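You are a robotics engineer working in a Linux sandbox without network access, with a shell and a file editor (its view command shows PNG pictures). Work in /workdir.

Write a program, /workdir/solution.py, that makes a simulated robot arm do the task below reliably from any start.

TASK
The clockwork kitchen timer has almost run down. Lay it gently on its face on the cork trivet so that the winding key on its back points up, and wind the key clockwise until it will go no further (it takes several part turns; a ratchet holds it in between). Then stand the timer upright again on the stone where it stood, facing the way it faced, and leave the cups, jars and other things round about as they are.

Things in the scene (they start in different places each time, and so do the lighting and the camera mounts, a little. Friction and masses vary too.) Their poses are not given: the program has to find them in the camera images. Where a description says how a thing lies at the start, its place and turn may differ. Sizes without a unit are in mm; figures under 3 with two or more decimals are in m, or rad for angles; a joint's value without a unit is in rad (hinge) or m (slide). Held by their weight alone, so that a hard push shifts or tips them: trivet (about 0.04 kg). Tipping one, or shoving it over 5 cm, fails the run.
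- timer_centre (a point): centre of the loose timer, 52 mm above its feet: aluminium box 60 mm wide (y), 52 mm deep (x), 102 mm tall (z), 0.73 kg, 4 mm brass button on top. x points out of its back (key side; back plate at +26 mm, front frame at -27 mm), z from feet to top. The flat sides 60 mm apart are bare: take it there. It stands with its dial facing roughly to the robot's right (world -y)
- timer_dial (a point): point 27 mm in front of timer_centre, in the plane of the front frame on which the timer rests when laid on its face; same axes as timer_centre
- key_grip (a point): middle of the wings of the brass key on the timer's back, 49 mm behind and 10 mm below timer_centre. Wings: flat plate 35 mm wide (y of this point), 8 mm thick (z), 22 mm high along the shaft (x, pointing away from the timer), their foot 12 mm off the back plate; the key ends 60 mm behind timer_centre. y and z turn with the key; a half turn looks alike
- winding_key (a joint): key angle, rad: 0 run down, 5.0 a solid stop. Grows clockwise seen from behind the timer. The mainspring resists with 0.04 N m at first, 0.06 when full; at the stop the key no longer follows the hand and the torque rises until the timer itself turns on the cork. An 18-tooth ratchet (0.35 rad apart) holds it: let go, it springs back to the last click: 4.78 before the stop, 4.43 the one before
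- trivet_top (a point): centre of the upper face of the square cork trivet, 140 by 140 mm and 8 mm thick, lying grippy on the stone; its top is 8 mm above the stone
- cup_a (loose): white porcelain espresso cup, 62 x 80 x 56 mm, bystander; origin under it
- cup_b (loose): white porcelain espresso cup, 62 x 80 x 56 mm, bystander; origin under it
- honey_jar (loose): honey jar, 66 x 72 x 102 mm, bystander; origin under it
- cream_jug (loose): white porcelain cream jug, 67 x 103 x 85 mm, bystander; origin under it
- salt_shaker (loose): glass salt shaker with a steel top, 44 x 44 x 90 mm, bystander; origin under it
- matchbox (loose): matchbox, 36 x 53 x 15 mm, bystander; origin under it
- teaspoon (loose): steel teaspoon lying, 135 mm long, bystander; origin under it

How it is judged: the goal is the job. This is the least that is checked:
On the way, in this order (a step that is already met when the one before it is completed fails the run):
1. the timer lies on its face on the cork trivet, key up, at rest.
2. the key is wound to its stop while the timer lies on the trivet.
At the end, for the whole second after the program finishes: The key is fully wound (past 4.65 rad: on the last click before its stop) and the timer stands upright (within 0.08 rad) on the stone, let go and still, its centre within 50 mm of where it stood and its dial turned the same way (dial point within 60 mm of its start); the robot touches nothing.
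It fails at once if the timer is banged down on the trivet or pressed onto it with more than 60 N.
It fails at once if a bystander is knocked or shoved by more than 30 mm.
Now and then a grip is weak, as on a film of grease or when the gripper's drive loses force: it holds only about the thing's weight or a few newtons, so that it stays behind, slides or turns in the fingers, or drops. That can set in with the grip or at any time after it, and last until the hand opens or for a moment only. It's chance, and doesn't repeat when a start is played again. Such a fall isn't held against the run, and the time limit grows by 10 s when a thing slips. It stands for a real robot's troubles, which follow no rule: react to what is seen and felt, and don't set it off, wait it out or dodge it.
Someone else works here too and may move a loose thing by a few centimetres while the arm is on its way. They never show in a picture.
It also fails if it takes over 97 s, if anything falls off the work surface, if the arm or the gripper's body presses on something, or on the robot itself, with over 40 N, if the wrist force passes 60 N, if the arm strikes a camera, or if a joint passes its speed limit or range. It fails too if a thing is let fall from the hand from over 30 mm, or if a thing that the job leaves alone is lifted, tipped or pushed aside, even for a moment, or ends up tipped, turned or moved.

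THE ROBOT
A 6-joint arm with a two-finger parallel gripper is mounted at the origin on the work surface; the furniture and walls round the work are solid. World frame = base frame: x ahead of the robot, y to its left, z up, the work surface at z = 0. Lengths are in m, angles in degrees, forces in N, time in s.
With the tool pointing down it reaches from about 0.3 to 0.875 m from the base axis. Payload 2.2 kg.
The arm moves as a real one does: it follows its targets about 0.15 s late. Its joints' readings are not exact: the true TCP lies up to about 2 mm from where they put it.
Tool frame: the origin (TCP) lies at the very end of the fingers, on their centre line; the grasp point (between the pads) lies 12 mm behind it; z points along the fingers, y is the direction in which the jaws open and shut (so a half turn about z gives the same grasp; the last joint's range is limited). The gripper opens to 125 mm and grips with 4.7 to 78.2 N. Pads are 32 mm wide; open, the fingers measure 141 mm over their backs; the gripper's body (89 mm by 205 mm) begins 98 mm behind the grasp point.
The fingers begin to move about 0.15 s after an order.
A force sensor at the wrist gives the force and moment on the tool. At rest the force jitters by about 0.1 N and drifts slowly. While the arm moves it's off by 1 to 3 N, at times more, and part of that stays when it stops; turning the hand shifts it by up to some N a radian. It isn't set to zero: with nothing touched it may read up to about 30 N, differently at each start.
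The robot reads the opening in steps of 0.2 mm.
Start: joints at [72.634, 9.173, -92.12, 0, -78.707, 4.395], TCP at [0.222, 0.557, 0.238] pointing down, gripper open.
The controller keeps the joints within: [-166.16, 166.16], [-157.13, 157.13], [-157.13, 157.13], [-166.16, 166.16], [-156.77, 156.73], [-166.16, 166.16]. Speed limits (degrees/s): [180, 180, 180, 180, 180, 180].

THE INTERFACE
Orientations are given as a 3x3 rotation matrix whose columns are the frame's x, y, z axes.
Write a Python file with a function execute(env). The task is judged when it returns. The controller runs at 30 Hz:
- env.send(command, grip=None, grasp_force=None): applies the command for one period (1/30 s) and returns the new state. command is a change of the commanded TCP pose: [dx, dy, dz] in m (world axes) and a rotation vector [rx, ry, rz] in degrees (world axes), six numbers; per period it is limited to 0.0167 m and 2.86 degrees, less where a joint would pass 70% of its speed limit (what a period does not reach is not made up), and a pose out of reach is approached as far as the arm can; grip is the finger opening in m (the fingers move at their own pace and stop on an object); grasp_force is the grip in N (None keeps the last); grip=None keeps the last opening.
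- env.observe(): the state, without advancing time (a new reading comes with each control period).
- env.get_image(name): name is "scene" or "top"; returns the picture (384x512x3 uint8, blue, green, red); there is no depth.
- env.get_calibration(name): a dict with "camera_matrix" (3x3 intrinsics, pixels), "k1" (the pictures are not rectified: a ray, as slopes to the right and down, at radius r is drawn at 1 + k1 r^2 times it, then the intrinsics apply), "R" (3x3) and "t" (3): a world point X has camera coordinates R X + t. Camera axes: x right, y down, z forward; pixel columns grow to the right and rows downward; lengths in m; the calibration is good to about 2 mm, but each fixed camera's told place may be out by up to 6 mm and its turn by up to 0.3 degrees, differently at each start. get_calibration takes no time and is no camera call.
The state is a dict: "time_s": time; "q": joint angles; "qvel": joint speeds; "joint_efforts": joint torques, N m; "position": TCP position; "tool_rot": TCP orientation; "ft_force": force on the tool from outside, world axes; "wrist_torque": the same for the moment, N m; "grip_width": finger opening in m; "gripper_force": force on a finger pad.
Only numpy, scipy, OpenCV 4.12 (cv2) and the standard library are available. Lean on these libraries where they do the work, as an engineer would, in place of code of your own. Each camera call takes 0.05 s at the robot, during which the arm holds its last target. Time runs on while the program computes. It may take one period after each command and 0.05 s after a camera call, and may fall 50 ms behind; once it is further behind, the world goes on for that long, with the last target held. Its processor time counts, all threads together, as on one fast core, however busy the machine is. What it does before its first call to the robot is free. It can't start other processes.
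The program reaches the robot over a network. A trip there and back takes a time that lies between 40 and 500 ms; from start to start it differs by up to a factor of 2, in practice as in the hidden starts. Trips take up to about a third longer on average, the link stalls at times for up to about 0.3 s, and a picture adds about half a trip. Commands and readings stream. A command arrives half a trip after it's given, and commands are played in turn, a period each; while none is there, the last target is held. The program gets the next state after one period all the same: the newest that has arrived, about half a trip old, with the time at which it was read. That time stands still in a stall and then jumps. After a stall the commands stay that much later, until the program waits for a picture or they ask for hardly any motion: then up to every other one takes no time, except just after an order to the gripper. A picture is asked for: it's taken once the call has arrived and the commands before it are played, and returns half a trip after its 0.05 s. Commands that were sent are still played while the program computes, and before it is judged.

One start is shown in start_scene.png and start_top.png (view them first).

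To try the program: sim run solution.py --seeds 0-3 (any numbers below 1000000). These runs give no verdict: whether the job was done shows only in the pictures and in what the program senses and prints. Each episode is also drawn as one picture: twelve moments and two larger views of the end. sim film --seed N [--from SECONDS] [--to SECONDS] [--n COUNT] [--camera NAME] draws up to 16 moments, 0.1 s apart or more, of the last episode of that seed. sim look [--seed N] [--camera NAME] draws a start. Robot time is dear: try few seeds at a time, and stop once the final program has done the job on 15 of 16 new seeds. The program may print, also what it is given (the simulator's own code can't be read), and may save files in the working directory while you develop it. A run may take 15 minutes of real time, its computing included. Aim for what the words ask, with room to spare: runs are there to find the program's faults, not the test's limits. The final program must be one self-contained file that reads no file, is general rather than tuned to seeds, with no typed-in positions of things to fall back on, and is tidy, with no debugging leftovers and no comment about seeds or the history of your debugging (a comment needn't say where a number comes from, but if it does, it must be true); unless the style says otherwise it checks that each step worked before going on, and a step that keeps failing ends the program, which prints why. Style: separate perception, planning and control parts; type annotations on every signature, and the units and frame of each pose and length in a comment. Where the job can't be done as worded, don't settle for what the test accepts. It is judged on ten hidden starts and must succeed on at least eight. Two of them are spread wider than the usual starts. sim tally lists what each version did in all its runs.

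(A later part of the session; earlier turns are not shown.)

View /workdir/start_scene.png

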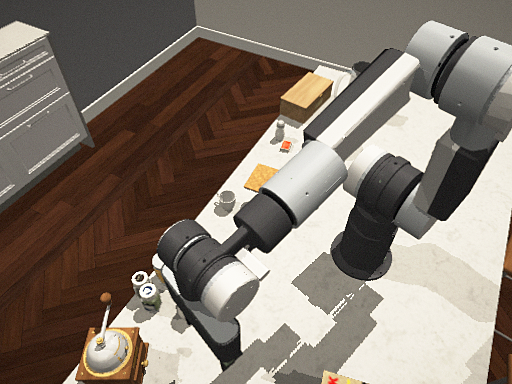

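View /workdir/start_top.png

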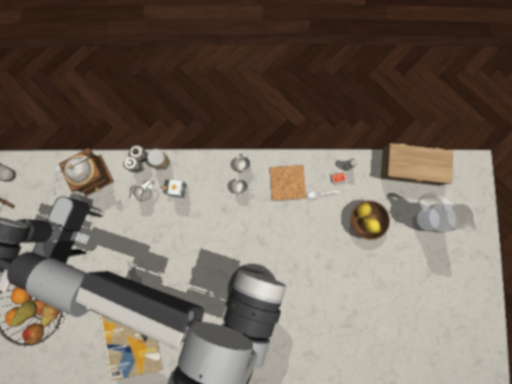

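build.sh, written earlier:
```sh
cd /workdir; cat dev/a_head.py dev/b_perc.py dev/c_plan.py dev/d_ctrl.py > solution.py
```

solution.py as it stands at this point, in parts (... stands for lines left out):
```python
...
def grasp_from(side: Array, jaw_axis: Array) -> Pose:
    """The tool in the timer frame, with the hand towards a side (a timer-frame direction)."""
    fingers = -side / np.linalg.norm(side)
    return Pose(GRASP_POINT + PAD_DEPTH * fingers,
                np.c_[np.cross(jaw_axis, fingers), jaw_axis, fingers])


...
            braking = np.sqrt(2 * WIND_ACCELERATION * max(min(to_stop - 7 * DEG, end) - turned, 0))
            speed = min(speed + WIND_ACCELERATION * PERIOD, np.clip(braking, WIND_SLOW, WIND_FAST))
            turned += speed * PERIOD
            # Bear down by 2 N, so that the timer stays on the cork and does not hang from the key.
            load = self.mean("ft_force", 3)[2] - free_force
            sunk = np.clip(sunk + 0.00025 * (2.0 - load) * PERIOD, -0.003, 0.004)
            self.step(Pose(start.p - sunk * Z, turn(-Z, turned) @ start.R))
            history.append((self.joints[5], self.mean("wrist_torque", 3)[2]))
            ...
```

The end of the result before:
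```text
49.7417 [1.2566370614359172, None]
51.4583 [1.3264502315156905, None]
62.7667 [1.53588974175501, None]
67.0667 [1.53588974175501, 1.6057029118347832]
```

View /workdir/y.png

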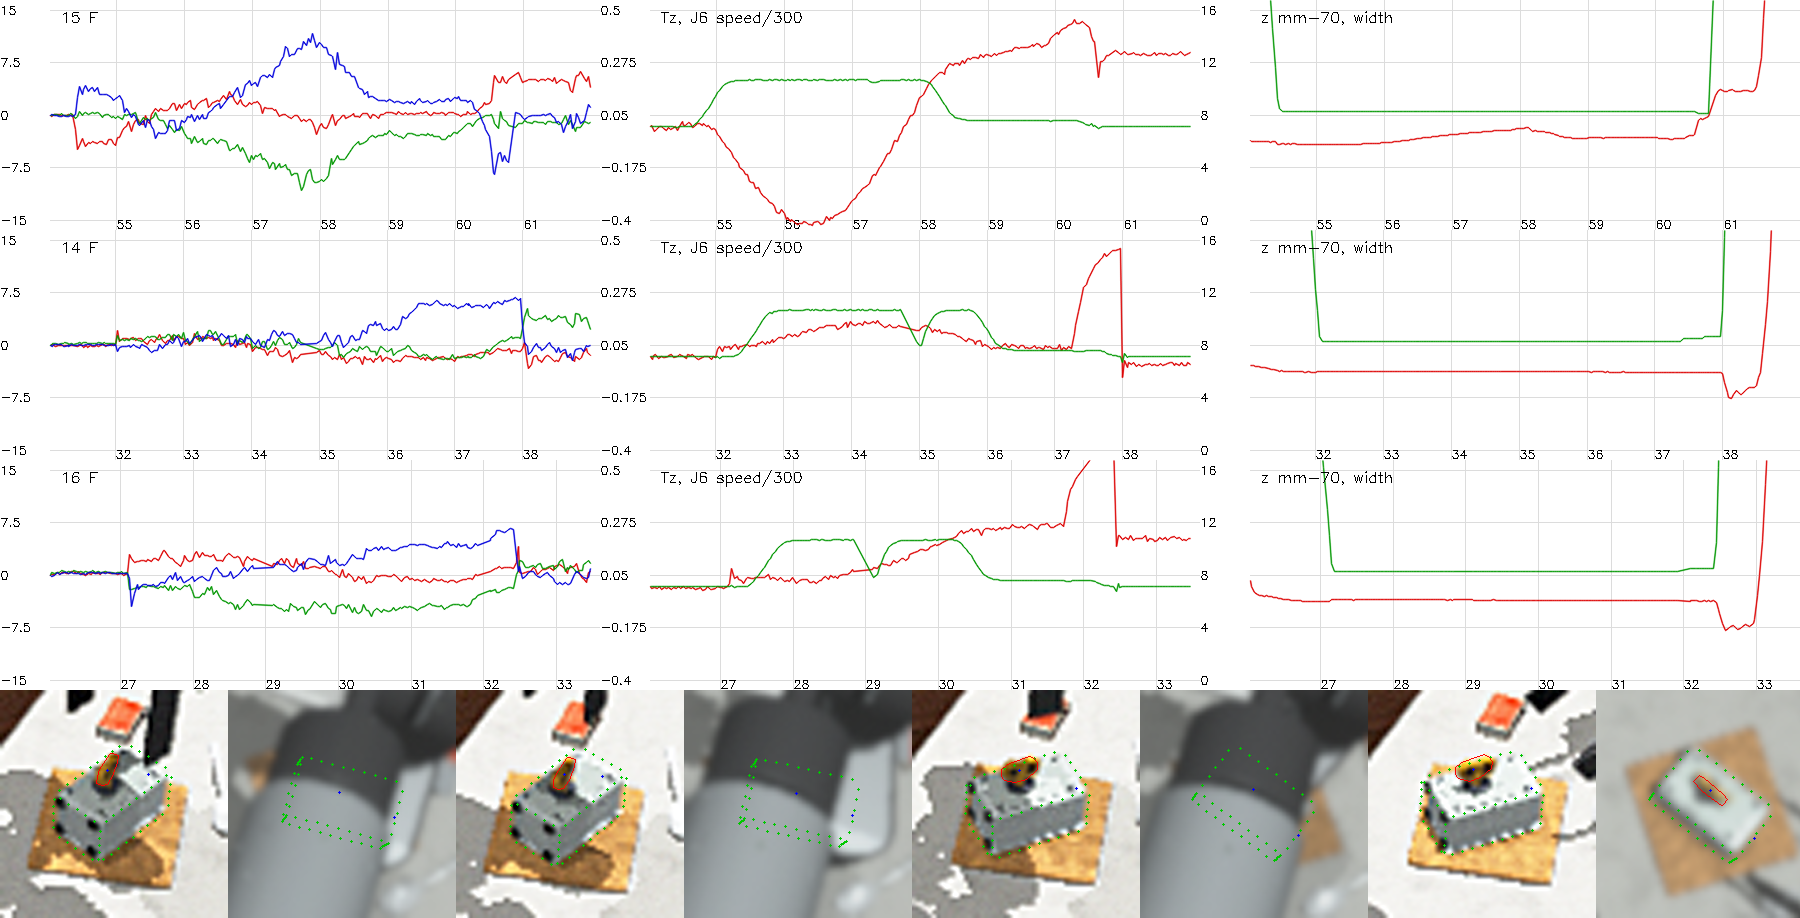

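```bash
cd /workdir; python3 - <<'E'
exec(open('/workdir/dev/ed.py').read())
edit(D,"PERIOD, -0.003, 0.004)","PERIOD, 0.0, 0.004)","# Bear down by 2 N, so","# Bear down by 2 N or more, so")
edit(C,'''    return Pose(GRASP_POINT + PAD_DEPTH * fingers,
                np.c_[np.cross(jaw_axis, fingers), jaw_axis, fingers])''','''    across = (OUTLINE - GRASP_POINT) @ jaw_axis
    centred = GRASP_POINT + jaw_axis * (across.min() + across.max()) / 2
    return Pose(centred + PAD_DEPTH * fingers, np.c_[np.cross(jaw_axis, fingers), jaw_axis, fingers])''')
E
sh dev/build.sh; wc solution.py; awk 'length>110' solution.py | wc -l; sed -n 1,520p solution.py
```

```bash
cd /workdir; sleep 1; sed -n '521,$p' solution.py | head -c 29000
```

```text
 1217  7281 59065 solution.py
7
"""Lay a clockwork timer on its face on a trivet, wind it fully, stand it back.

Lengths are in m, angles in rad, forces in N and times in s unless noted.
Frames:
  world  robot base: x ahead, y left, z up, the stone at z = 0
  tool   origin at the finger tips, z along the fingers, y along the jaw travel
  timer  origin at its centre, x out of its back (key side), z from feet to top
"""
from __future__ import annotations

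from itertools import product
from typing import Any, Callable, Iterator, NamedTuple, Sequence

import cv2
import numpy as np
from numpy.typing import ArrayLike
from scipy.ndimage import uniform_filter1d
from scipy.interpolate import interp1d
from scipy.optimize import differential_evolution, least_squares
from scipy.spatial.transform import Rotation, Slerp

Array = np.ndarray
X, Y, Z = np.eye(3)
DEG = np.pi / 180


class Failure(Exception):
    """A step cannot be done; the message says why."""


# ============================================================== geometry

class Pose(NamedTuple):
    """A frame within a parent frame."""
    p: Array  # origin, m, parent frame
    R: Array  # columns are the frame's axes, parent frame

    def __matmul__(self, other: Pose) -> Pose:
        return Pose(self.p + self.R @ other.p, self.R @ other.R)

    def inverse(self) -> Pose:
        return Pose(-self.R.T @ self.p, self.R.T)

    def apply(self, points: Array) -> Array:
        """Points (m) from this frame into the parent frame."""
        return points @ self.R.T + self.p

    def shifted(self, offset: Array) -> Pose:
        """Moved by an offset (m, parent frame)."""
        return Pose(self.p + offset, self.R)

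    def at_height(self, z: float) -> Pose:
        """With its origin at height z (m, parent frame)."""
        return self.shifted((z - self.p[2]) * Z)


def turn(axis: Array, angle: ArrayLike) -> Array:
    """Rotation matrix (or a stack of them) about a unit axis."""
    return Rotation.from_rotvec(np.multiply.outer(angle, axis)).as_matrix()


def rotation_between(start: Array, end: Array) -> Array:
    """Rotation vector (rad, parent frame) from one orientation to another."""
    return Rotation.from_matrix(end @ start.T).as_rotvec()


def angle_between(start: Array, end: Array) -> float:
    return float(np.linalg.norm(rotation_between(start, end)))


def level_distance(a: Pose, b: Pose) -> float:
    """Horizontal distance (m) between two world poses."""
    return float(np.linalg.norm((a.p - b.p)[:2]))


def azimuth(vector: Array) -> float:
    return float(np.arctan2(vector[1], vector[0]))


def wrap(angle: ArrayLike, period: float = 2 * np.pi) -> ArrayLike:
    """The equivalent angle nearest to zero."""
    return (angle + period / 2) % period - period / 2


def box(low: ArrayLike, high: ArrayLike) -> Array:
    """Corners of an axis-aligned box."""
    return np.array(list(product(*zip(low, high))), float)


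def cylinder(axis: int, centre: ArrayLike, length: float, radius: float) -> Array:
    """Rim points of a cylinder lying along a coordinate axis."""
    angles = np.linspace(0, 2 * np.pi, 16, endpoint=False)
    rims = [(end, radius * np.cos(a), radius * np.sin(a))
            for end in (-length / 2, length / 2) for a in angles]
    return np.roll(rims, axis, axis=1) + centre


# ============================================================== the things

# Timer; m, timer frame.
CASE_LOW, CASE_HIGH = np.array([-0.027, -0.030, -0.051]), np.array([0.026, 0.030, 0.051])
BUTTON = np.array([0.0, 0.0, 0.054])
KEY = np.array([0.049, 0.0, -0.010])
WINGS = np.vstack([box((-0.003, -0.0175, -0.003), (0.006, 0.0175, 0.003)),  # about KEY, run down
                   box((-0.011, -0.006, -0.003), (0.011, 0.006, 0.003)),
                   box((0.010, -0.012, -0.003), (0.011, 0.012, 0.003))])
SHAFT = cylinder(0, (-0.015, 0, 0), 0.010, 0.004)  # about KEY
KEY_SWEEP = cylinder(0, (-0.003, 0, 0), 0.028, 0.019)  # about KEY: the key at any angle
WING_THICKNESS = 0.008
OUTLINE = np.vstack([box((-0.027, -0.030, -0.052), (0.026, 0.030, 0.050)),
                     BUTTON, KEY + (0.011, 0, 0.010), KEY + (0.011, 0, -0.010)])
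TIMER_WEIGHT = 0.73 * 9.81  # N
KEY_STOP, LAST_CLICK, CLICK = 5.0, 4.78, 0.35  # rad

# Ways in which the timer can rest, as its orientation in the world at zero yaw.
UPRIGHT = np.eye(3)
FACE_DOWN = turn(Y, -90 * DEG)
PROPPED_ON_KEY = turn(Y, 43 * DEG)
RESTS = (UPRIGHT, FACE_DOWN, PROPPED_ON_KEY, turn(Y, np.pi),
         turn(X, 90 * DEG), turn(X, -90 * DEG))

TRIVET_SIDE, TRIVET_TOP = 0.140, 0.008  # m
TRIVET_CORNERS = box((-0.07, -0.07, 0), (0.07, 0.07, 0))  # m, about its top's centre
CLUTTER_TOP = 0.115  # m, world z: nothing in the working area is taller


def underside(timer: Pose) -> float:
    """World z (m) of the lowest point of the timer at a world pose."""
    return float(timer.apply(OUTLINE)[:, 2].min())


def resting(place: Array, R: Array, support: float) -> Pose:
    """World pose of the timer over a place (m, world xy) on a surface at z = support."""
    pose = Pose(np.array([place[0], place[1], 0.0]), R)
    return pose.at_height(support - underside(pose))


def support_height(places: Array, trivet: Pose) -> Array:
    """World z (m) of the surface under world points: the trivet's top or the stone."""
    inside = np.abs(trivet.inverse().apply(places)[..., :2]).max(axis=-1) < TRIVET_SIDE / 2
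    return inside * TRIVET_TOP


def rests_as(timer: Pose, rest: Array) -> bool:
    """Whether the same side is up as in the given way of resting."""
    return bool(timer.R[2] @ rest[2] > np.cos(20 * DEG))


# ============================================================== the robot

# Joint axes and the offset (m) leading to each joint, in the preceding link's frame.
# The last link's frame is moved out to the finger tips.
JOINT_AXES = np.array([Z, Y, -Y, Z, -Y, Z])
JOINT_OFFSETS = np.array([(0, 0, 0.3396), (0, 0.0159, 0), (0, 0, 0.4041),
                          (0, 0, 0.5444), (0, -0.0618, 0), (0, 0, 0.3934)])
JOINT_LIMITS = np.array([166.16, 157.13, 157.13, 166.16, 156.73, 166.16]) * DEG
PAD_DEPTH = 0.012  # m from the finger tips back to the grasp point

# Convex outlines of the robot's parts; m, in the frame of the link with the given index.
HAND_BODY = box((-0.032, -0.103, -0.210), (0.032, 0.103, -0.110))
HAND_BRACKET = box((-0.060, -0.015, -0.130), (-0.030, 0.015, -0.092))
LINK_SHAPES = (
    (0, cylinder(2, (0, 0, -0.170), 0.340, 0.090)),
    (0, cylinder(1, (0, 0.035, 0), 0.270, 0.080)),
    (1, cylinder(2, (0, 0.115, 0.200), 0.400, 0.058)),
    (2, cylinder(1, (0, 0.070, 0), 0.240, 0.071)),
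    (2, cylinder(2, (0, 0, 0.215), 0.430, 0.053)),
    (3, cylinder(2, (0, 0, -0.060), 0.120, 0.035)),
    (3, cylinder(1, (0, -0.022, 0), 0.165, 0.046)),
    (5, cylinder(2, (0, 0, -0.300), 0.200, 0.036)),
    (5, HAND_BODY),
    (5, HAND_BRACKET),
)


def finger_shapes(opening: float) -> list[Array]:
    """Outlines of both fingers (m, tool frame)."""
    return [box((-0.016, side * opening / 2, -0.110), (0.016, side * (opening / 2 + 0.008), 0))
            for side in (-1, 1)]


def link_poses(joints: Array) -> list[Pose]:
    """World poses of the six links; the last one is the tool frame."""
    turns = Rotation.from_rotvec(JOINT_AXES * (joints + (0, 0, 0, 0, 0, np.pi))[:, None])
    poses = [Pose(np.zeros(3), np.eye(3))]
    for offset, R in zip(JOINT_OFFSETS, turns.as_matrix()):
        poses.append(poses[-1] @ Pose(offset, R))
    return poses[1:]


def solve_joints(tool: Pose, guess: Array | None = None) -> Array | None:
    """Joint angles for a world pose of the tool, or None if it is not comfortably in reach.

    With a guess the solution continues from it; without, it is the elbow-up one.
    """
    def miss(joints: Array) -> Array:
        reached = link_poses(joints)[-1]
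        return np.r_[reached.p - tool.p, 0.2 * (reached.R - tool.R).ravel()]

    wrist = tool.apply(-JOINT_OFFSETS[-1])
    heading = azimuth(wrist)
    elbow_up = np.array([heading, 0.2, -1.8, 0, -1.3, wrap(heading - azimuth(tool.R[:, 1]) - np.pi / 2)])
    fit = least_squares(miss, elbow_up if guess is None else guess, method="lm", xtol=1e-3, max_nfev=100)
    joints = wrap(fit.x) if guess is None else fit.x
    within_range = (np.abs(joints) < JOINT_LIMITS - 5 * DEG).all()
    bent = joints[2] < -20 * DEG and joints[4] < -15 * DEG
    clear_of_base = (np.linalg.norm(wrist[:2]) > 0.27
                     and np.linalg.norm(tool.apply(HAND_BODY)[:, :2], axis=1).min() > 0.17)
    return joints if fit.cost < 1e-6 and within_range and bent and clear_of_base else None


# ============================================================== perception

class Camera:
    """A fixed camera, with a correction for the error in its told place."""

    def __init__(self, calibration: dict[str, Any]) -> None:
        self.K = np.asarray(calibration["camera_matrix"], float)
        self.k1 = float(calibration["k1"])
        self.R = np.asarray(calibration["R"], float)
        self.told_place = -self.R.T @ np.asarray(calibration["t"], float)  # m, world
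        self.correction = np.zeros(3)  # m, world

    @property
    def place(self) -> Array:
        return self.told_place + self.correction

    def project(self, points: Array) -> Array:
        """Pixels (column, row) of world points (m)."""
        rays = (points - self.place) @ self.R.T
        slopes = rays[..., :2] / rays[..., 2:]
        radial = 1 + self.k1 * (slopes[..., :1] ** 2 + slopes[..., 1:] ** 2)
        return slopes * radial * np.diag(self.K)[:2] + self.K[:2, 2]

    def lift(self, pixels: Array, z: float) -> Array:
        """World points (m) at height z that are drawn at the given pixels."""
        slopes = cv2.undistortPoints(np.asarray(pixels, float).reshape(-1, 1, 2), self.K,
                                     np.array([self.k1, 0, 0, 0]))[:, 0]
        rays = np.c_[slopes, np.ones(len(slopes))] @ self.R
        return self.place + rays * (z - self.place[2]) / rays[:, 2:]

    def unhidden(self, joints: Array, opening: float) -> Array:
        """Image that is 1 where the robot does not block the view and 0 where it does."""
        mask = np.ones((384, 512), np.uint8)
        links = link_poses(joints)
        for link, shape in (*LINK_SHAPES, *((5, f) for f in finger_shapes(opening))):
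            fill_hull(mask, self.project(links[link].apply(shape)), 0)
        return cv2.erode(mask, np.ones((3, 3), np.uint8)).astype(np.float32)


def fill_hull(image: Array, pixels: Array, value: float) -> None:
    hull = cv2.convexHull(np.round(np.clip(pixels, -5000, 5000) * 16).astype(np.int32))
    cv2.fillConvexPoly(image, hull, value, shift=4)


def blur(image: Array, sigma: float) -> Array:
    return cv2.GaussianBlur(image, (0, 0), sigma)


def sample(image: Array, pixels: Array) -> Array:
    """Interpolated image values at a two-dimensional array of pixels; 0 outside."""
    return cv2.remap(image, pixels.astype(np.float32), None, cv2.INTER_LINEAR)


def above_flood(image: Array, seeds: Array) -> Array:
    """What stands out of an image once the seeds' levels have spread through what they adjoin."""
    for _ in range(40):
        seeds = np.minimum(cv2.dilate(seeds, None), image)
    return np.maximum(image - np.maximum(seeds, 0) - 0.02, 0)


class View:
    """One picture, reduced to the cues that the models are matched against."""

    def __init__(self, camera: Camera, picture: Array, joints: Array, opening: float) -> None:
        self.camera = camera
        self.clear = camera.unhidden(joints, opening)
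        colour = blur(picture.astype(np.float32), 0.6)
        coarse = colour[::4, ::4].reshape(-1, 3)
        stone = np.median(coarse[coarse[:, 0] > np.percentile(coarse[:, 0], 70)], axis=0)
        # Colour ratios, which shadows leave unchanged; both are zero on anything grey.
        blue, green, red = cv2.split(colour / stone)
        self.light = red  # 1 on the stone
        self.yellow = (green - blue) / (green + blue + 0.1)
        self.red = (red - green) / (red + green + 0.1)
        self.tint = np.clip((np.abs(self.yellow) + np.abs(self.red) - 0.03) / 0.2, 0, 1)
        self.cork = self.tint * (self.red > 0.3 * self.yellow) * (self.yellow > 0.25 * self.red)

        # Brass is what is yellower than the cork, wood or honey that it adjoins.
        disc = cv2.getStructuringElement(cv2.MORPH_ELLIPSE, (9, 9))
        gold = above_flood(self.yellow, cv2.morphologyEx(self.yellow, cv2.MORPH_OPEN, disc))
        self.brass = np.tanh(blur(gold, 1.2) / 0.08) * self.clear

        # Squared colour gradient as (cos, sin) of its doubled direction, contrast-normalised.
        tone = np.sqrt(colour / stone)
        gx, gy = (cv2.Scharr(tone, cv2.CV_32F, *order) / 32 for order in ((1, 0), (0, 1)))
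        xx, xy, yy = (cv2.transform(g, np.ones((1, 3)) / 3) for g in (gx * gx, gx * gy, gy * gy))
        self.gradient = np.sqrt(xx + yy) + 1e-6
        scale = self.clear / (self.gradient * (np.sqrt(blur(xx + yy, 2.0)) + 0.012))
        self.edges = cv2.merge([(xx - yy) * scale, 2 * xy * scale, self.clear])

    def brass_spots(self) -> Array:
        """Pixels at which the brass cue peaks."""
        peaks = (self.brass == cv2.dilate(self.brass, np.ones((5, 5), np.uint8))) & (self.brass > 0.25)
        return np.argwhere(peaks)[:, ::-1].astype(float)


def maximise(score: Callable[[Array], Array], reach: ArrayLike, rounds: int = 32) -> tuple[Array, float]:
    """Best parameters within +-reach, and their score; score takes one row per candidate."""
    fit = differential_evolution(
        lambda columns: -score(columns.T), [(-r, r) for r in reach], x0=np.zeros(len(reach)),
        popsize=14, maxiter=rounds, tol=1e-3, mutation=(0.4, 0.9), recombination=0.9,
        vectorized=True, updating="deferred", polish=False, rng=0)
    return fit.x, -float(fit.fun)


def case_edges() -> tuple[Array, Array, Array]:
    """Points along the case's edges (m, timer frame), and the two faces that meet at each."""
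    points, directions, faces = [], [], []
    for axis, first, second in product(range(3), (0, 1), (0, 1)):
        a, b = (axis + 1) % 3, (axis + 2) % 3
        count = round((CASE_HIGH - CASE_LOW)[axis] / 0.011)
        for along in (np.arange(count) + 0.75) / (count + 0.5):
            share = np.roll([along, first, second], axis)
            points.append(CASE_LOW + share * (CASE_HIGH - CASE_LOW))
            directions.append(np.eye(3)[axis])
            faces.append((a + 3 * first, b + 3 * second))
    return np.array(points), np.array(directions), np.array(faces)


EDGE_POINTS, EDGE_DIRECTIONS, EDGE_FACES = case_edges()
# Points in the timer frame (m) that are drawn grey, and on the key's axis.
GREY_POINTS = np.array(list(product((-0.018, 0.018), (-0.02, 0.02), (-0.04, -0.015, 0.015, 0.038))))
KEY_POINTS = KEY + np.outer((-0.005, 0.0, 0.005), X)


def timer_match(views: Sequence[View], p: Array, R: Array) -> Array:
    """How well the views show the timer at each of many world poses (p in m, R)."""
    model = np.vstack([EDGE_POINTS, EDGE_POINTS + 0.005 * EDGE_DIRECTIONS,
                       GREY_POINTS, KEY_POINTS, BUTTON])
    splits = np.cumsum([len(EDGE_POINTS), len(EDGE_POINTS), len(GREY_POINTS), len(KEY_POINTS)])
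    world = model @ R.transpose(0, 2, 1) + p[:, None]
    total = np.zeros(len(p))
    for view in views:
        edge, ahead, grey, key, button = np.split(view.camera.project(world), splits, axis=1)
        eye = np.einsum("nij,ni->nj", R, view.camera.place - p)  # m, timer frame
        facing = np.c_[eye < CASE_LOW, eye > CASE_HIGH]
        du, dv = np.moveaxis(ahead - edge, -1, 0)
        length = np.hypot(du, dv) + 1e-6
        cos2, sin2, clear = np.moveaxis(sample(view.edges, edge), -1, 0)
        across = ((dv * dv - du * du) * cos2 - 2 * du * dv * sin2) / length ** 2
        weight = facing[:, EDGE_FACES].any(axis=2) * length
        total += (weight * (across - 0.25 * clear)).sum(axis=1) / 40

        # Along its outline the grey case stands out from whatever is coloured behind it.
        normal = np.stack([dv, -du], axis=-1) / length[..., None]
        normal *= np.sign((normal * (edge - grey.mean(axis=1, keepdims=True))).sum(axis=-1, keepdims=True))
        contrast = sample(view.tint, edge + 1.2 * normal) - sample(view.tint, edge - 1.2 * normal)
        outline = facing[:, EDGE_FACES].sum(axis=2) == 1
        total += (outline * length * clear * contrast).sum(axis=1) / 40

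        # The case hides the key and the button from most of their far side.
        sight = eye / np.linalg.norm(eye, axis=1, keepdims=True)
        for pixels, outward in ((key, sight[:, 0] + 0.55), (button, sight[:, 2])):
            found = sample(view.brass, pixels) - 0.3 * sample(view.clear, pixels)
            total += np.clip(outward / 0.3, 0, 1) * found.mean(axis=1)
        total -= 1.5 * (sample(view.tint, grey) * sample(view.clear, grey)).mean(axis=1)
    return total


def refine_resting(views: Sequence[View], guess: Pose, reach: float, swing: float) -> tuple[Pose, float]:
    """Best world pose within a level shift (m) and a yaw of a guess, and its match."""
    def poses(x: Array) -> tuple[Array, Array]:
        return guess.p + x[:, :2] @ (X, Y), turn(Z, x[:, 2]) @ guess.R

    best, match = maximise(lambda x: timer_match(views, *poses(x)), (reach, reach, swing))
    return Pose(*(part[0] for part in poses(best[None]))), match


def search_timer(views: Sequence[View], attitudes: Sequence[Array], swing: float,
                 near: Array, radius: float, trivet: Pose) -> tuple[Pose, float]:
    """World pose and match of the resting timer, tried with its brass on each brass spot.

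    It is sought within a radius (m) of a world point, in each of the world
    orientations given, turned about the vertical by up to +-swing.
    """
    yaws = turn(Z, np.linspace(-swing, swing, 1 + round(swing / (5 * DEG))))
    spots = [(view.camera, pixels) for view in views if len(pixels := view.brass_spots())]
    guesses: list[tuple[float, Pose]] = []
    for attitude in attitudes:
        R = yaws @ attitude
        height = resting(near, attitude, 0.0).p[2]
        places = [np.broadcast_to(near, (1, len(R), 3))]
        for (camera, pixels), mark in product(spots, (KEY, BUTTON)):
            marks = camera.lift(pixels, height + attitude[2] @ mark + TRIVET_TOP / 2)
            marks = marks[np.linalg.norm((marks - near)[:, :2], axis=1) < radius]
            places.append(marks[:, None] - R @ mark)
        p = np.concatenate(places).reshape(-1, 3)
        p[:, 2] = height + support_height(p, trivet)
        R = np.tile(R, (len(p) // len(R), 1, 1))
        match = timer_match(views, p, R)
        for _ in range(3):
            i = match.argmax()
            guesses.append((match[i], Pose(p[i], R[i])))
            alike = (np.linalg.norm(p - p[i], axis=1) < 0.015) & ((R * R[i]).sum(axis=(1, 2)) > 2.8)
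            match[alike] = -np.inf
    guesses.sort(key=lambda guess: -guess[0])
    fits = [refine_resting(views, pose, 0.012, 15 * DEG) for _, pose in guesses[:2 + len(attitudes) // 2]]
    return max(fits, key=lambda fit: fit[1])


def find_slip(views: Sequence[View], expected: Pose, tool: Pose) -> Pose | None:
    """World pose of the held timer if it has clearly slid or turned between the pads."""
    def poses(x: Array) -> tuple[Array, Array]:
        return expected.p + x[:, :3] @ tool.R.T, turn(tool.R[:, 1], x[:, 3]) @ expected.R

    def score(x: Array) -> Array:
        doubt = 4.0 * np.linalg.norm(x[:, :3], axis=1) + 0.2 * np.abs(x[:, 3])
        return timer_match(views, *poses(x)) - doubt

    _, match_in_place = maximise(score, (0.008, 0.008, 0.008, 5 * DEG))
    fits = [maximise(score, reach, 50) for reach in ((0.020, 0.008, 0.020, 25 * DEG),
                                                      (0.050, 0.008, 0.050, 70 * DEG))]
    slip, match = max(fits, key=lambda fit: fit[1])
    if match < max(match_in_place, 0.0) + 0.2:
        return None
    return Pose(*(part[0] for part in poses(slip[None] * (1, 0, 1, 1))))


def read_key(views: Sequence[View], timer: Pose) -> float | None:
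    """Key angle, up to half turns, from the outline of its wings; None if they are hidden."""
    half, zoom, slack = 11, 4, 2  # pixels, drawing scale, pixels
    angles = np.arange(0, 180, 4) * DEG
    match = np.zeros(len(angles))
    for view in views:
        centre = np.round(view.camera.project(timer.apply(KEY)))
        patch, clear = (cv2.getRectSubPix(image, (2 * half + 1,) * 2, tuple(centre))
                        for image in (view.yellow, view.clear))
        if clear[half - 5:half + 6, half - 5:half + 6].min() < 1:
            continue
        swept = np.zeros_like(patch)
        fill_hull(swept, view.camera.project(timer.apply(KEY + KEY_SWEEP)) - centre + half, 1.0)
        patch = above_flood(patch, patch * (1 - cv2.dilate(swept, None)))
        patch = cv2.resize(patch, None, fx=zoom, fy=zoom, interpolation=cv2.INTER_LINEAR)
        for i, R in enumerate(turn(-X, angles)):
            drawing = np.zeros(((2 * (half - slack) + 1) * zoom,) * 2, np.float32)
            for part in (WINGS @ R.T, SHAFT):
                pixels = view.camera.project(timer.apply(KEY + part)) - centre
                fill_hull(drawing, (pixels + half - slack + 0.5) * zoom - 0.5, 1.0)
            match[i] += cv2.matchTemplate(patch, blur(drawing, zoom), cv2.TM_CCOEFF_NORMED).max()
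    if match.max() < 0.4:
        return None
    return float(angles[uniform_filter1d(match, 3, mode="wrap").argmax()])


def refine_trivet(views: Sequence[View], guess: Pose, reach: float, swing: float) -> tuple[Pose, float]:
    """World pose of the trivet's top near a guess, and the share of its rim that was seen."""
    sides = turn(Z, np.arange(4) * np.pi / 2)
    along = np.linspace(-0.45, 0.45, 10) * TRIVET_SIDE
    # Pairs of points just inside and just outside the rim; m, trivet frame.
    rim = np.array([[R @ (TRIVET_SIDE / 2 + step, a, 0) for R in sides for a in along]
                    for step in (-0.005, 0.005)]).reshape(-1, 3)
    outward = np.tile(np.repeat(sides[:, :, 0], len(along), axis=0), (2, 1)) @ guess.R.T

    def score(x: Array) -> Array:
        world = rim @ (turn(Z, x[:, 2]) @ guess.R).transpose(0, 2, 1) + (guess.p + x[:, :2] @ (X, Y))[:, None]
        total = -0.5 * np.linalg.norm(x[:, :2], axis=1)
        for view, cork in zip(views, corks):
            near_side = outward @ (view.camera.place - guess.p) > 0  # there the foot is the outline
            pixels = view.camera.project(world - np.outer(near_side * TRIVET_TOP, Z))
            inner, outer = np.split(sample(cork, pixels), 2, axis=1)
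            clear = np.minimum(*np.split(sample(view.clear, pixels), 2, axis=1))
            total += (clear * (inner - outer)).mean(axis=1)
        return total

    corks = [blur(view.cork, 1.0) for view in views]
    (dx, dy, yaw), seen = maximise(score, (reach, reach, swing))
    return Pose(guess.p + (dx, dy, 0), turn(Z, yaw) @ guess.R), seen


def find_trivet(view: View) -> Pose:
    """World pose of the trivet's top: of the cork-coloured patches, the best square of its size."""
    cork = view.cork * view.clear * (view.light > 0.45)
    patches = blur(cork, 8.0) - blur(cork, 16.0)
    peaks = np.argwhere(patches == cv2.dilate(patches, np.ones((15, 15), np.uint8)))
    peaks = peaks[np.argsort(-patches[tuple(peaks.T)])[:6]]
    fits = [refine_trivet([view], Pose(centre, np.eye(3)), 0.025, 50 * DEG)
            for centre in view.camera.lift(peaks[:, ::-1], TRIVET_TOP)]
    trivet, seen = max(fits, key=lambda fit: fit[1])
    if seen < 0.3:
        raise Failure("the trivet is not to be seen")
    return refine_trivet([view], trivet, 0.005, 4 * DEG)[0]


class Clutter:
    """What stands on the counter or lies beyond its edge, as outlined from above.

    Outlines of shadows count too, so it serves to rank choices and not to forbid them.
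    """

    def __init__(self, view: View, timer: Pose, trivet: Pose) -> None:
        self.camera = view.camera
        wanted = np.zeros_like(view.clear)
        for outline in (timer.apply(OUTLINE), trivet.apply(TRIVET_CORNERS)):
            fill_hull(wanted, self.camera.project(outline), 1.0)
        matchbox = (view.red > 0.2) & (view.red > 1.2 * view.yellow) & (view.light > 0.6)  # red, and low
        ignored = cv2.dilate(np.maximum(np.maximum(wanted, matchbox), 1 - view.clear), np.ones((9, 9)))
        outlined = ((view.gradient > 0.014) | (view.tint > 0.4)) & (ignored == 0)
        disc = cv2.getStructuringElement(cv2.MORPH_ELLIPSE, (5, 5))
        things = cv2.morphologyEx(outlined.astype(np.uint8), cv2.MORPH_CLOSE, disc)
        _, labels, stats, _ = cv2.connectedComponentsWithStats(1 - things, connectivity=4)
        things[stats[labels, cv2.CC_STAT_AREA] < 300] = 1  # the plain inside of a lid or a cup
        disc = cv2.getStructuringElement(cv2.MORPH_ELLIPSE, (9, 9))
        things = cv2.morphologyEx(things, cv2.MORPH_OPEN, disc)  # the spoon is thin, and low
        metres_per_pixel = self.camera.place[2] / self.camera.K[0, 0]
        self.gaps = metres_per_pixel * (cv2.distanceTransform(1 - things, cv2.DIST_L2, 5)
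                                        - cv2.distanceTransform(things, cv2.DIST_L2, 5))

    def gap(self, points: Array) -> Array:
        """Level distance (m) from world points to the nearest thing; negative inside it."""
```

```text
        return sample(self.gaps, self.camera.project(points)[None])[0]


# ============================================================== planning

LEAN = 35 * DEG  # of the hand over the standing timer; it leans 55 degrees over the lying one
GRASP_POINT = np.array([0.005, 0.0, 0.006])  # m, timer frame: by its centre of mass
STANDOFF = 0.100  # m back along the fingers, before and after a grasp
TRAVEL_HEIGHT = 0.150  # m, world z of the empty finger tips between places
CARRY_HEIGHT = CLUTTER_TOP + 0.010  # m, world z of the carried timer's underside
TILT_HEIGHT = 0.105  # m, world z of the timer's centre while it is tilted over the trivet
HOVER_GAP = 0.070  # m under the timer before it is set down: more than it can slide in the pads
INNER_REACHES = (0.26, 0.30, 0.36)  # m: how near the base axis a route may pass, tried in turn
KEY_TIP_HEIGHT = 0.015  # m from the back plate up to the finger tips on the key


class Transfer(NamedTuple):
    """One move of the timer."""
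    grasp: Pose  # the tool in the timer frame
    legs: list[list[Pose]]  # world poses of the timer; the grip is checked after each leg
    goal: Pose  # world pose of the timer at rest


def grasp_from(side: Array, jaw_axis: Array) -> Pose:
    """The tool in the timer frame, with the hand towards a side (a timer-frame direction)."""
    fingers = -side / np.linalg.norm(side)
    across = (OUTLINE - GRASP_POINT) @ jaw_axis
    centred = GRASP_POINT + jaw_axis * (across.min() + across.max()) / 2
    return Pose(centred + PAD_DEPTH * fingers, np.c_[np.cross(jaw_axis, fingers), jaw_axis, fingers])


# Comes from above and behind, so that it serves both the standing and the lying timer.
SLANT = np.cos(LEAN) * Z + np.sin(LEAN) * X
SLANT_GRASP = grasp_from(SLANT, -Y)


def span(grasp: Pose) -> float:
    """Size (m) of the timer between the pads."""
    return float(np.ptp(OUTLINE @ grasp.R[:, 1]))


def backed_off(tool: Pose) -> Pose:
    return tool.shifted(-STANDOFF * tool.R[:, 2])


def reachable(tools: Sequence[Pose]) -> bool:
    """Whether the arm can pass through the tool's world poses without unwinding a joint."""
    joints = None
    for tool in tools:
        joints = solve_joints(tool, joints)
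        if joints is None:
            return False
    return True


def share_seen(camera: Camera, joints: Array, points: Array) -> float:
    """Share of some world points (m) that the robot leaves in a camera's sight."""
    return float(sample(camera.unhidden(joints, 0.09), camera.project(points)[None]).mean())


def choose_lying_pose(trivet: Pose, home: Pose, clutter: Clutter, scene: Camera) -> Pose:
    """World pose for the timer on the trivet that leaves the low, leaning hand most room."""
    body = np.array(list(product([-0.032], np.linspace(-0.103, 0.103, 7), np.linspace(-0.17, -0.11, 4))))
    options = []
    for swing in np.arange(-50, 51, 10) * DEG:
        lying = resting(trivet.p, turn(Z, azimuth(home.p - trivet.p) + swing) @ FACE_DOWN, TRIVET_TOP)
        tool = lying @ SLANT_GRASP
        points = tool.apply(body)
        body_room = np.maximum(clutter.gap(points), points[:, 2] - CLUTTER_TOP + 0.025).min()
        bracket_room = clutter.gap(tool.apply(HAND_BRACKET)).min()  # it hangs lower than the body
        options.append((min(body_room, 0.025) + 2 * min(bracket_room, 0.025) - 0.025 * abs(swing), lying))
    best_merit, best = -np.inf, None
    for merit, lying in sorted(options, key=lambda option: -option[0]):
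        if merit <= best_merit:
            break
        tool = lying @ SLANT_GRASP
        if reachable([backed_off(tool), tool]):
            merit -= 0.03 * (1 - share_seen(scene, solve_joints(tool), lying.apply(KEY_POINTS)))
            if merit > best_merit:
                best_merit, best = merit, lying
    if best is None:
        raise Failure("the trivet is out of reach")
    return best


def choose_route(start: Array, end: Array, inner_reach: float, clutter: Clutter) -> Array:
    """Corners (m, world) of a short route that passes over as few things as it can."""
    across = np.cross(Z, end - start) / max(np.linalg.norm(end - start), 1e-6)
    best_cost, best = np.inf, np.array([start, end])
    for bend, detour in product(((0.0, 0.85), (0.0, 0.6), (0.15, 1.0), (0.4, 1.0), (0.15, 0.85), (0.35, 0.65)), np.linspace(-0.24, 0.24, 25)):
        corners = np.array([start, *(start + (end - start) * b + detour * across for b in bend), end])
        points = np.linspace(corners[:-1], corners[1:], 10)
        lengths = np.linalg.norm(np.diff(corners, axis=0), axis=1)
        exposure = np.clip(1 - clutter.gap(points.reshape(-1, 3)) / 0.08, 0, 1).reshape(10, 3).mean(axis=0)
        cost = lengths @ (0.08 + exposure)
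        if cost < best_cost and np.linalg.norm(points[1:-1, :, :2], axis=2).min() > inner_reach:
            best_cost, best = cost, corners
    return best


def carry_legs(start: Pose, goal: Pose, trivet: Pose, clutter: Clutter) -> Iterator[list[list[Pose]]]:
    """Ways to bring the timer between two world poses: turned the short way round, then the long.

    It crosses the counter above everything that stands there, and is tilted low over the cork.
    """
    tilt = Rotation.align_vectors(Z, start.R @ goal.R[2])[0]
    short = float(rotation_between(tilt.as_matrix() @ start.R, goal.R)[2])
    from_cork, to_cork = (bool(support_height(pose.p, trivet)) for pose in (start, goal))
    tilt_first = tilt.magnitude() > 20 * DEG and not to_cork
    attitude = tilt.as_matrix() @ start.R if tilt_first else start.R
    local = from_cork and to_cork
    height = TILT_HEIGHT if local else resting(start.p, attitude, CARRY_HEIGHT).p[2]
    ends = start.at_height(0.05).p, goal.at_height(0.05).p

    for yaw, inner_reach in product((short, short - np.copysign(2 * np.pi, short)), INNER_REACHES):
        nearby = level_distance(start, goal) < 0.1
        corners = np.array(ends) if nearby else choose_route(*ends, inner_reach, clutter)
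        travelled = np.r_[0, np.cumsum(np.linalg.norm(np.diff(corners, axis=0), axis=1) + 1e-6)]
        shares = np.union1d(travelled / travelled[-1], np.linspace(0, 1, 6))
        places = interp1d(travelled / travelled[-1], corners, axis=0)(shares)
        crossing = [Pose(p, turn(Z, share * yaw) @ attitude).at_height(height) for p, share in zip(places, shares)]
        arrival = [goal.shifted(HOVER_GAP * Z)]
        if tilt_first:
            lifted = start.at_height(TILT_HEIGHT if from_cork else height + 0.01)
            yield [[lifted, Pose(lifted.p, attitude)], crossing + arrival]
        elif tilt.magnitude() > 20 * DEG:
            yield [crossing, [crossing[-1].at_height(TILT_HEIGHT)] + arrival]
        else:
            yield [crossing + arrival]


def plan_with(grasp: Pose, start: Pose, goal: Pose, trivet: Pose, clutter: Clutter) -> Transfer | None:
    for legs in carry_legs(start, goal, trivet, clutter):
        tools = [timer @ grasp for timer in (start, *(pose for leg in legs for pose in leg), goal)]
        if reachable([backed_off(tools[0]), *tools, backed_off(tools[-1])]):
            return Transfer(grasp, legs, goal)
    return None


def is_laid(timer: Pose, lying: Pose) -> bool:
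    """Whether the timer lies well on the trivet, turned so that the slant grasp has room."""
    return (rests_as(timer, FACE_DOWN) and level_distance(timer, lying) < 0.03
            and angle_between(timer.R, lying.R) < 35 * DEG)


def plan_transfer(timer: Pose, goal: Pose, home: Pose, lying: Pose, trivet: Pose, clutter: Clutter) -> Transfer:
    """The next move towards the goal (home or lying), however the timer rests; world poses."""
    up = timer.R[2]
    if rests_as(timer, UPRIGHT):
        options = [(SLANT, Y, goal), (Z, Y, home)]
    elif rests_as(timer, FACE_DOWN):
        options = [(SLANT, Y, goal)] * is_laid(timer, lying) + [(X, Y, lying)]
    elif rests_as(timer, PROPPED_ON_KEY):
        options = [(up + Z, Y, home), (up, Y, home)]
    else:
        side = np.eye(3)[np.abs(up).argmax()] * np.sign(up)
        swing = azimuth(lying.R @ Z) - azimuth(lying.R @ side)
        options = [(np.cos(LEAN) * side + np.sin(LEAN) * X, np.cross(side, X),
                    Pose(lying.p, turn(Z, swing) @ lying.R))]
    for (side, jaw_axis, end), flip in product(options, (-1, 1)):
        transfer = plan_with(grasp_from(side, flip * jaw_axis), timer, end, trivet, clutter)
        if transfer is not None:
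            return transfer
    raise Failure("the timer rests where the hand cannot take it")


def plan_after_slip(timer: Pose, grasp: Pose, goal: Pose, lying: Pose, trivet: Pose, clutter: Clutter) -> Transfer:
    """Go on to the goal if the changed grasp allows it; else put the timer on the cork."""
    standing = resting(lying.p, lying.R @ FACE_DOWN.T, TRIVET_TOP)
    for end in (goal, lying, standing):
        lean = np.arccos(-(end @ grasp).R[2, 2])
        if lean < (62 if rests_as(end, FACE_DOWN) else 42) * DEG:
            if level_distance(timer, end) < 0.06 and angle_between(timer.R, end.R) < 25 * DEG:
                return Transfer(grasp, [[end.shifted(HOVER_GAP * Z)]], end)
            transfer = plan_with(grasp, timer, end, trivet, clutter)
            if transfer is not None:
                return transfer
    raise Failure("the timer has turned in the hand and cannot be put down")


def plan_travel(start: Pose, joints: Array, end: Pose) -> list[Pose]:
    """World poses that take the empty tool over everything, turning it as the joints must."""
    end_joints = solve_joints(end)
    if end_joints is None:
        raise Failure("a pose is out of reach")
    if np.linalg.norm(end.p - start.p) < 0.06 and np.abs(end_joints - joints).max() < 35 * DEG:
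        return [end]
    first, last = (pose.at_height(max(pose.p[2], TRAVEL_HEIGHT)) for pose in (start, end))
    between = [Pose(first.p + share * (last.p - first.p), link_poses(joints + share * (end_joints - joints))[-1].R)
               for share in np.linspace(0, 1, 9)[1:-1]]
    return [first, *between, last, end]


def plan_vantage(joints: Array, cameras: Sequence[Camera], centre: Array) -> Pose:
    """World pose of the tool, high and to one side, that clears the view of a world point (m)."""
    area = centre * (1, 1, 0) + np.array(list(product((-0.08, 0, 0.08), (-0.08, 0, 0.08), (0, 0.08))))
    stances = [np.array([heading, 0, -100, 0, -80, np.clip(joints[5] / DEG, -140, 140)]) * DEG
               for heading in range(-70, 71, 10)]
    best = max(stances, key=lambda stance: sum(share_seen(camera, stance, area) for camera in cameras)
               - 0.1 * abs(stance[0] - joints[0]))
    return link_poses(best)[-1]


def key_grasp(timer: Pose, key_angle: float) -> Pose:
    """World pose of the tool, pointing down, with its pads flat on the wings at a key angle."""
    wings = timer.R @ turn(-X, key_angle) @ Y
    return Pose(timer.apply(np.array([CASE_HIGH[0] + KEY_TIP_HEIGHT, 0, KEY[2]])),
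                turn(Z, azimuth(wings)) @ np.diag([1, -1, -1]))


def plan_stroke(timer: Pose, key_angle: float) -> tuple[Pose, float]:
    """Of the two grasps on the key, the one that can turn further clockwise, and how far."""
    options = [(tool, JOINT_LIMITS[5] - 8 * DEG - joints[5])
               for tool in (key_grasp(timer, key_angle), key_grasp(timer, key_angle + np.pi))
               if (joints := solve_joints(tool)) is not None]
    if not options:
        raise Failure("the key is out of reach")
    return max(options, key=lambda option: option[1])


def time_path(poses: Sequence[Pose], speed: float, spin: float, period: float) -> list[Pose]:
    """One pose per period along a path, at up to speed (m/s) and spin (rad/s), corners rounded."""
    p = np.array([pose.p for pose in poses])
    R = Rotation.from_matrix([pose.R for pose in poses])
    durations = np.maximum(np.linalg.norm(np.diff(p, axis=0), axis=1) / speed,
                           (R[1:] * R[:-1].inv()).magnitude() / spin)
    knots = np.r_[0, np.cumsum(durations + 1e-6)]
    window = 7 if speed > 0.05 else 3  # periods
    times = np.clip(np.arange(1 - window, knots[-1] / period + window) * period, 0, knots[-1])
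    quats = Slerp(knots, R)(times).as_quat()
    quats[1:] *= np.cumprod(np.sign((quats[1:] * quats[:-1]).sum(axis=1)))[:, None]
    track = np.c_[interp1d(knots, p, axis=0)(times), quats]
    for _ in range(2):
        track = uniform_filter1d(track, window, axis=0, mode="nearest")
    return [Pose(*pose) for pose in zip(track[:, :3], Rotation.from_quat(track[:, 3:]).as_matrix())]


# ============================================================== control

PERIOD = 1 / 30  # s
# Paces as (m/s, rad/s).
TRAVEL, CARRY, APPROACH = (0.35, 80 * DEG), (0.20, 60 * DEG), (0.08, 40 * DEG)
LOWER, TOUCH = (0.040, 20 * DEG), (0.008, 20 * DEG)
WIND_FAST, WIND_SLOW = 60 * DEG, 8 * DEG  # rad/s
WIND_ACCELERATION = 2.5  # rad/s^2
# Pad forces, N.  The lighter ones let the timer give way in the pads when it meets a surface.
CARRY_GRIP, LOWERING_GRIP, SEATING_GRIP, KEY_GRIP = 70.0, 18.0, 7.0, 35.0
KEY_OPENING = 0.055  # m


class Arm:
    """Streams poses and finger orders to the robot and keeps its recent readings."""

    def __init__(self, env: Any) -> None:
        self.env = env
        self.readings = [env.observe()]
        self.target = self.pose  # commanded world pose of the tool

    @property
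    def pose(self) -> Pose:
        """Measured world pose of the tool."""
        return Pose(np.array(self.readings[-1]["position"]), np.array(self.readings[-1]["tool_rot"]))

    @property
    def joints(self) -> Array:
        return np.radians(self.readings[-1]["q"])

    @property
    def opening(self) -> float:
        return float(self.readings[-1]["grip_width"])

    def mean(self, key: str, count: int) -> Array:
        """Mean of the last few readings of a quantity."""
        return np.mean([reading[key] for reading in self.readings[-count:]], axis=0)

    def step(self, target: Pose, opening: float | None = None, force: float | None = None) -> None:
        """One control period towards a world pose of the tool."""
        change = np.r_[target.p - self.target.p, rotation_between(self.target.R, target.R) / DEG]
        reading = self.env.send(change, grip=opening, grasp_force=force)
        self.target = target
        if reading["time_s"] > self.readings[-1]["time_s"]:
            self.readings = [*self.readings[-59:], reading]

    def pause(self, seconds: float) -> None:
        """Hold still until the readings are that much newer."""
        end = self.readings[-1]["time_s"] + seconds
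        while self.readings[-1]["time_s"] < end:
            self.step(self.target)

    def settle(self) -> None:
        """Wait for the arm to arrive, out of contact; if it stops elsewhere, take that as the target."""
        moved_at = self.readings[-1]["time_s"]
        for _ in range(90):
            self.step(self.target)
            now, speed = self.readings[-1]["time_s"], np.abs(self.mean("qvel", 2)).max()
            if speed > 0.8:  # degrees/s
                moved_at = now
            elif (np.linalg.norm(self.pose.p - self.target.p) < 0.002
                  and angle_between(self.pose.R, self.target.R) < 0.5 * DEG):
                return
            elif now - moved_at > 0.6:
                self.target = self.pose
                return

    def follow(self, path: Sequence[Pose], pace: tuple[float, float],
               stop: Callable[[], bool] = lambda: False) -> bool:
        """Move the tool through world poses; returns False if the stop condition cut it short."""
        for target in time_path([self.target, *path], *pace, PERIOD):
            self.step(target)
            if stop():
                return False
        return True

    def travel(self, end: Pose, opening: float) -> None:
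        """Bring the empty tool to a world pose."""
        self.step(self.target, opening)
        self.follow(plan_travel(self.target, self.joints, end), TRAVEL)
        self.settle()

    def approach(self, end: Pose) -> bool:
        """Move straight to a world pose; backs out and returns False if something is met."""
        start, free = self.target, self.mean("ft_force", 3)
        if self.follow([end], APPROACH, lambda: np.linalg.norm(self.mean("ft_force", 2) - free) > 8.0):
            self.settle()
            return True
        self.follow([start], CARRY)
        self.settle()
        return False

    def close_on(self, size: float, force: float) -> bool:
        """Close the fingers gently; returns whether they hold something of that size (m) firmly."""
        for opening in np.arange(self.opening, size - 0.006, -0.07 * PERIOD):
            self.step(self.target, max(opening, 0.0), force)
        self.step(self.target, 0.0, force)
        for _ in range(24):
            self.step(self.target)
            if self.holds(size) and self.mean("gripper_force", 3) > 0.7 * force:
                return True
        return False

    def holds(self, size: float) -> bool:
        return abs(self.opening - size) < 0.004

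    def release(self, opening: float) -> None:
        for _ in range(45):
            self.step(self.target, opening)
            if self.opening > opening - 0.004:
                return
        raise Failure("the fingers do not open")

    def set_down(self, seated: Pose, support: float, weight: float, grip: float) -> bool:
        """Lower the held timer until a surface (world z = support, m) bears it, flat.

        seated is the world pose of the tool at which that is expected.
        Returns whether the timer touched down there, as it does if it has not slipped.
        """
        self.step(self.target, force=grip)
        self.pause(0.1)
        carrying = self.mean("ft_force", 4)[2]

        def load() -> float:
            return float(self.mean("ft_force", 3)[2] - carrying)

        def is_seated() -> bool:
            return load() > 35.0 or (load() > weight + 2.0 and self.pose.p[2] < seated.p[2] + 0.008)

        finger_gap = seated.apply(np.vstack(finger_shapes(self.opening)))[:, 2].min() - support
        floor = seated.shifted(-min(finger_gap - 0.001, 0.020) * Z)
        if self.follow([seated.shifted(0.012 * Z)], LOWER, lambda: load() > 5.0):
            self.follow([floor], TOUCH, lambda: load() > 3.5)
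        self.step(self.target, force=SEATING_GRIP)
        self.pause(0.5)
        as_expected = abs(self.pose.p[2] - seated.p[2]) < 0.010
        if not is_seated():
            self.follow([floor], TOUCH, is_seated)
            self.pause(0.4)
        return bool(as_expected)

    def turn_key(self, to_stop: float, room: float, free_force: float) -> tuple[float, bool]:
        """Turn the held key clockwise by up to room, slowly where its stop is expected.

        free_force is the vertical force (N) read before the key was gripped.
        Returns how far it turned and whether the stop was felt: a step in the
        torque, with the pads still flat on the wings.
        """
        start, turned, speed, sunk, blocked = self.target, 0.0, 0.0, 0.0, False
        history = []  # last joint's angle and torque about the key (N m), per period
        end = min(room, to_stop + 25 * DEG)
        while turned < end and not blocked and self.holds(WING_THICKNESS):
            braking = np.sqrt(2 * WIND_ACCELERATION * max(min(to_stop - 7 * DEG, end) - turned, 0))
            speed = min(speed + WIND_ACCELERATION * PERIOD, np.clip(braking, WIND_SLOW, WIND_FAST))
            turned += speed * PERIOD
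            # Bear down by 2 N or more, so that the timer stays on the cork and does not hang from the key.
            load = self.mean("ft_force", 3)[2] - free_force
            sunk = np.clip(sunk + 0.00025 * (2.0 - load) * PERIOD, 0.0, 0.004)
            self.step(Pose(start.p - sunk * Z, turn(-Z, turned) @ start.R))
            history.append((self.joints[5], self.mean("wrist_torque", 3)[2]))
            if len(history) > 10:
                swing, rise = history[-1] - np.median(history[-22:-8], axis=0)
                blocked = rise > 0.045 + 0.5 * abs(swing)  # the sensor's zero shifts as the hand turns
        self.pause(0.35)
        return turned, bool(blocked and self.holds(WING_THICKNESS))


# ============================================================== the job

ATTEMPTS = 6
FAIR_MATCH, SURE_MATCH = 0.5, 0.9


def looks_wound(key_angle: float) -> bool:
    """Whether a reading of the key's angle puts it on the last click, not on one before."""
    return -0.7 * CLICK < key_angle - LAST_CLICK < 1.5 * CLICK


class Job:
    """Looks, plans and acts in turn, checking each step.  All poses are world poses."""
    timer: Pose  # where the timer was last seen
    home: Pose  # where it stood
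    lying: Pose  # where it is to lie
    trivet: Pose
    clutter: Clutter

    def __init__(self, env: Any) -> None:
        self.env = env
        self.arm = Arm(env)
        self.cameras = {name: Camera(env.get_calibration(name)) for name in ("scene", "top")}
        self.views: list[View] = []  # the latest, scene first
        self.touched = False

    def run(self) -> None:
        self.survey()
        self.lay_down()
        self.wind()
        self.stand_up()

    def say(self, message: str) -> None:
        print(f"{self.arm.readings[-1]['time_s']:5.1f} s  {message}")

    # -------------------------------------------------- looking

    def look(self) -> list[View]:
        self.views = [View(camera, self.env.get_image(name), self.arm.joints, self.arm.opening)
                      for name, camera in self.cameras.items()]
        self.arm.step(self.arm.target)
        return self.views

    def look_from_aside(self, centre: Array) -> list[View]:
        """Take the arm out of both cameras' view of a world point (m), and look."""
        self.arm.travel(plan_vantage(self.arm.joints, list(self.cameras.values()), centre), self.arm.opening)
        return self.look()

    def survey(self) -> None:
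        """Find the trivet and the timer, from a better vantage if the first look leaves doubt."""
        scene, top = self.look()
        if not self.size_up(scene, top, top):
            scene, _ = self.look_from_aside((self.timer.p + self.trivet.p) / 2)
            self.size_up(scene, self.views[1], top)
        self.home = self.timer
        self.clutter = Clutter(top, self.timer, self.trivet)
        self.lying = choose_lying_pose(self.trivet, self.home, self.clutter, scene.camera)

    def size_up(self, scene: View, top: View, first_top: View) -> bool:
        """Bring the cameras to agree on the trivet, then find the timer; returns if both are sure."""
        trivet = find_trivet(first_top)
        in_scene, seen = refine_trivet([scene], trivet, 0.028, 0.5 * DEG)
        self.trivet = trivet.shifted(0.4 * (in_scene.p - trivet.p))
        top.camera.correction = top.camera.correction + self.trivet.p - trivet.p
        scene.camera.correction = scene.camera.correction + self.trivet.p - in_scene.p
        self.timer, match = search_timer([scene, top], [turn(Z, 90 * DEG)], 70 * DEG, 0.4 * X, 0.5, self.trivet)
        return seen > 0.15 and match > SURE_MATCH

    def update_trivet(self) -> None:
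        """Follow the trivet if the latest views show that it has been moved."""
        trivet, seen = refine_trivet(self.views, self.trivet, 0.06, 30 * DEG)
        if seen > 0.15 and level_distance(trivet, self.trivet) > 0.010:
            self.say("the trivet has moved")
            self.trivet = trivet
            self.lying = resting(trivet.p, self.lying.R, TRIVET_TOP)

    def search_near(self, expected: Pose) -> tuple[Pose, float]:
        """Look for the timer resting as expected, give or take a nudge; returns pose and match."""
        return search_timer(self.look(), [expected.R], 30 * DEG, expected.p, 0.11, self.trivet)

    def find_timer_near(self, expected: Pose) -> None:
        self.timer, match = self.search_near(expected)
        if match < SURE_MATCH:
            self.find_timer_anyhow(expected.p)

    def recheck_timer(self) -> bool:
        """Take a last look before reaching in; returns whether the timer is still where it was."""
        pose, match = self.search_near(self.timer)
        if level_distance(pose, self.timer) < 0.010 and angle_between(pose.R, self.timer.R) < 12 * DEG:
            if match > SURE_MATCH:
                self.timer = pose
            return True
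        if match < refine_resting(self.views, self.timer, 0.005, 5 * DEG)[1] + 0.3:
            return True
        self.say("the timer has moved")
        if match > SURE_MATCH:
            self.timer = pose
        else:
            self.find_timer_anyhow(self.timer.p)
        return False

    def find_timer_anyhow(self, near: Array) -> None:
        """Update the timer's pose, however it has come to rest around a world point (m)."""
        for radius in (0.25, 0.45):
            views = self.look_from_aside(near)
            self.update_trivet()
            self.timer, match = search_timer(views, RESTS, np.pi, near, radius, self.trivet)
            if match > SURE_MATCH:
                return
            near = self.timer.p
        if match < FAIR_MATCH:
            raise Failure("the timer is lost from sight")

    def align_cameras(self, placed: Pose, jaw_axis: Array, firm: bool) -> None:
        """Correct the cameras by the timer in the latest views, which the arm has just placed.

        Unless the grip was firm, the arm knows its place only along the jaw axis (world).
        """
        level = np.diag([1.0, 1.0, 0.0])
        miss = level @ (placed.p - self.timer.p)
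        known = level if firm and np.linalg.norm(miss) < 0.012 else np.outer(jaw_axis, jaw_axis) @ level
        shared = known @ miss
        if np.linalg.norm(shared) > 0.012 or angle_between(placed.R, self.timer.R) > 8 * DEG:
            return
        for view in self.views:
            seen, match = refine_resting([view], self.timer, 0.008, 3 * DEG)
            own = self.timer.p - seen.p if match > SURE_MATCH else np.zeros(3)
            view.camera.correction = view.camera.correction + shared + own
        self.timer = Pose(self.timer.p + shared, placed.R)
        self.home, self.trivet, self.lying = (
            pose.shifted(shared) for pose in (self.home, self.trivet, self.lying))

    # -------------------------------------------------- moving the timer

    def lay_down(self) -> None:
        self.move_until(lambda: is_laid(self.timer, self.lying), lambda: self.lying, "laid on the trivet")

    def stand_up(self) -> None:
        self.move_until(lambda: level_distance(self.timer, self.home) < 0.025
                        and angle_between(self.timer.R, self.home.R) < 15 * DEG,
                        lambda: self.home, "standing in its place")

    def move_until(self, done: Callable[[], bool], goal: Callable[[], Pose], state: str) -> None:
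        for _ in range(ATTEMPTS):
            if not done():
                self.transfer(goal())
            if done():
                self.say(f"the timer is {state}")
                return
        raise Failure(f"the timer is still not {state} after {ATTEMPTS} attempts")

    def transfer(self, goal: Pose) -> None:
        """Make one attempt to move the timer towards a goal, and find where it ends up."""
        arm = self.arm
        plan = plan_transfer(self.timer, goal, self.home, self.lying, self.trivet, self.clutter)
        size = span(plan.grasp)
        opening = min(size + 0.032, 0.125)
        arm.travel(backed_off(self.timer @ plan.grasp), opening)
        unmoved = self.recheck_timer()
        if not self.touched:
            self.home = self.timer
        if not unmoved:
            return

        tool = self.timer @ plan.grasp
        arm.follow([backed_off(tool)], APPROACH)
        self.touched = True
        if not arm.approach(tool):
            self.say("the fingers met something on the way in")
            self.find_timer_near(self.timer)
            return
        weight = self.lift(size)
        if weight is None:
            self.say("the grip did not hold")
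            arm.release(opening)
            self.withdraw(self.timer)
            return
        self.carry(plan, weight, opening)

    def lift(self, size: float) -> float | None:
        """Grip the timer and just lift it; returns its weight (N), or None if it stays behind."""
        arm = self.arm
        empty = arm.mean("ft_force", 3)[2]
        if not arm.close_on(size, CARRY_GRIP):
            return None
        arm.follow([arm.target.shifted(0.012 * Z)], LOWER)
        arm.pause(0.3)
        weight = float(empty - arm.mean("ft_force", 4)[2])
        return weight if weight > 0.55 * TIMER_WEIGHT and arm.holds(size) else None

    def carry(self, plan: Transfer, weight: float, opening: float) -> None:
        """Carry the lifted timer, watching the grip, and set it down."""
        arm, size = self.arm, self.arm.opening
        legs, slips = list(plan.legs), 0
        while legs:
            arm.follow([timer @ plan.grasp for timer in legs.pop(0)], C
```

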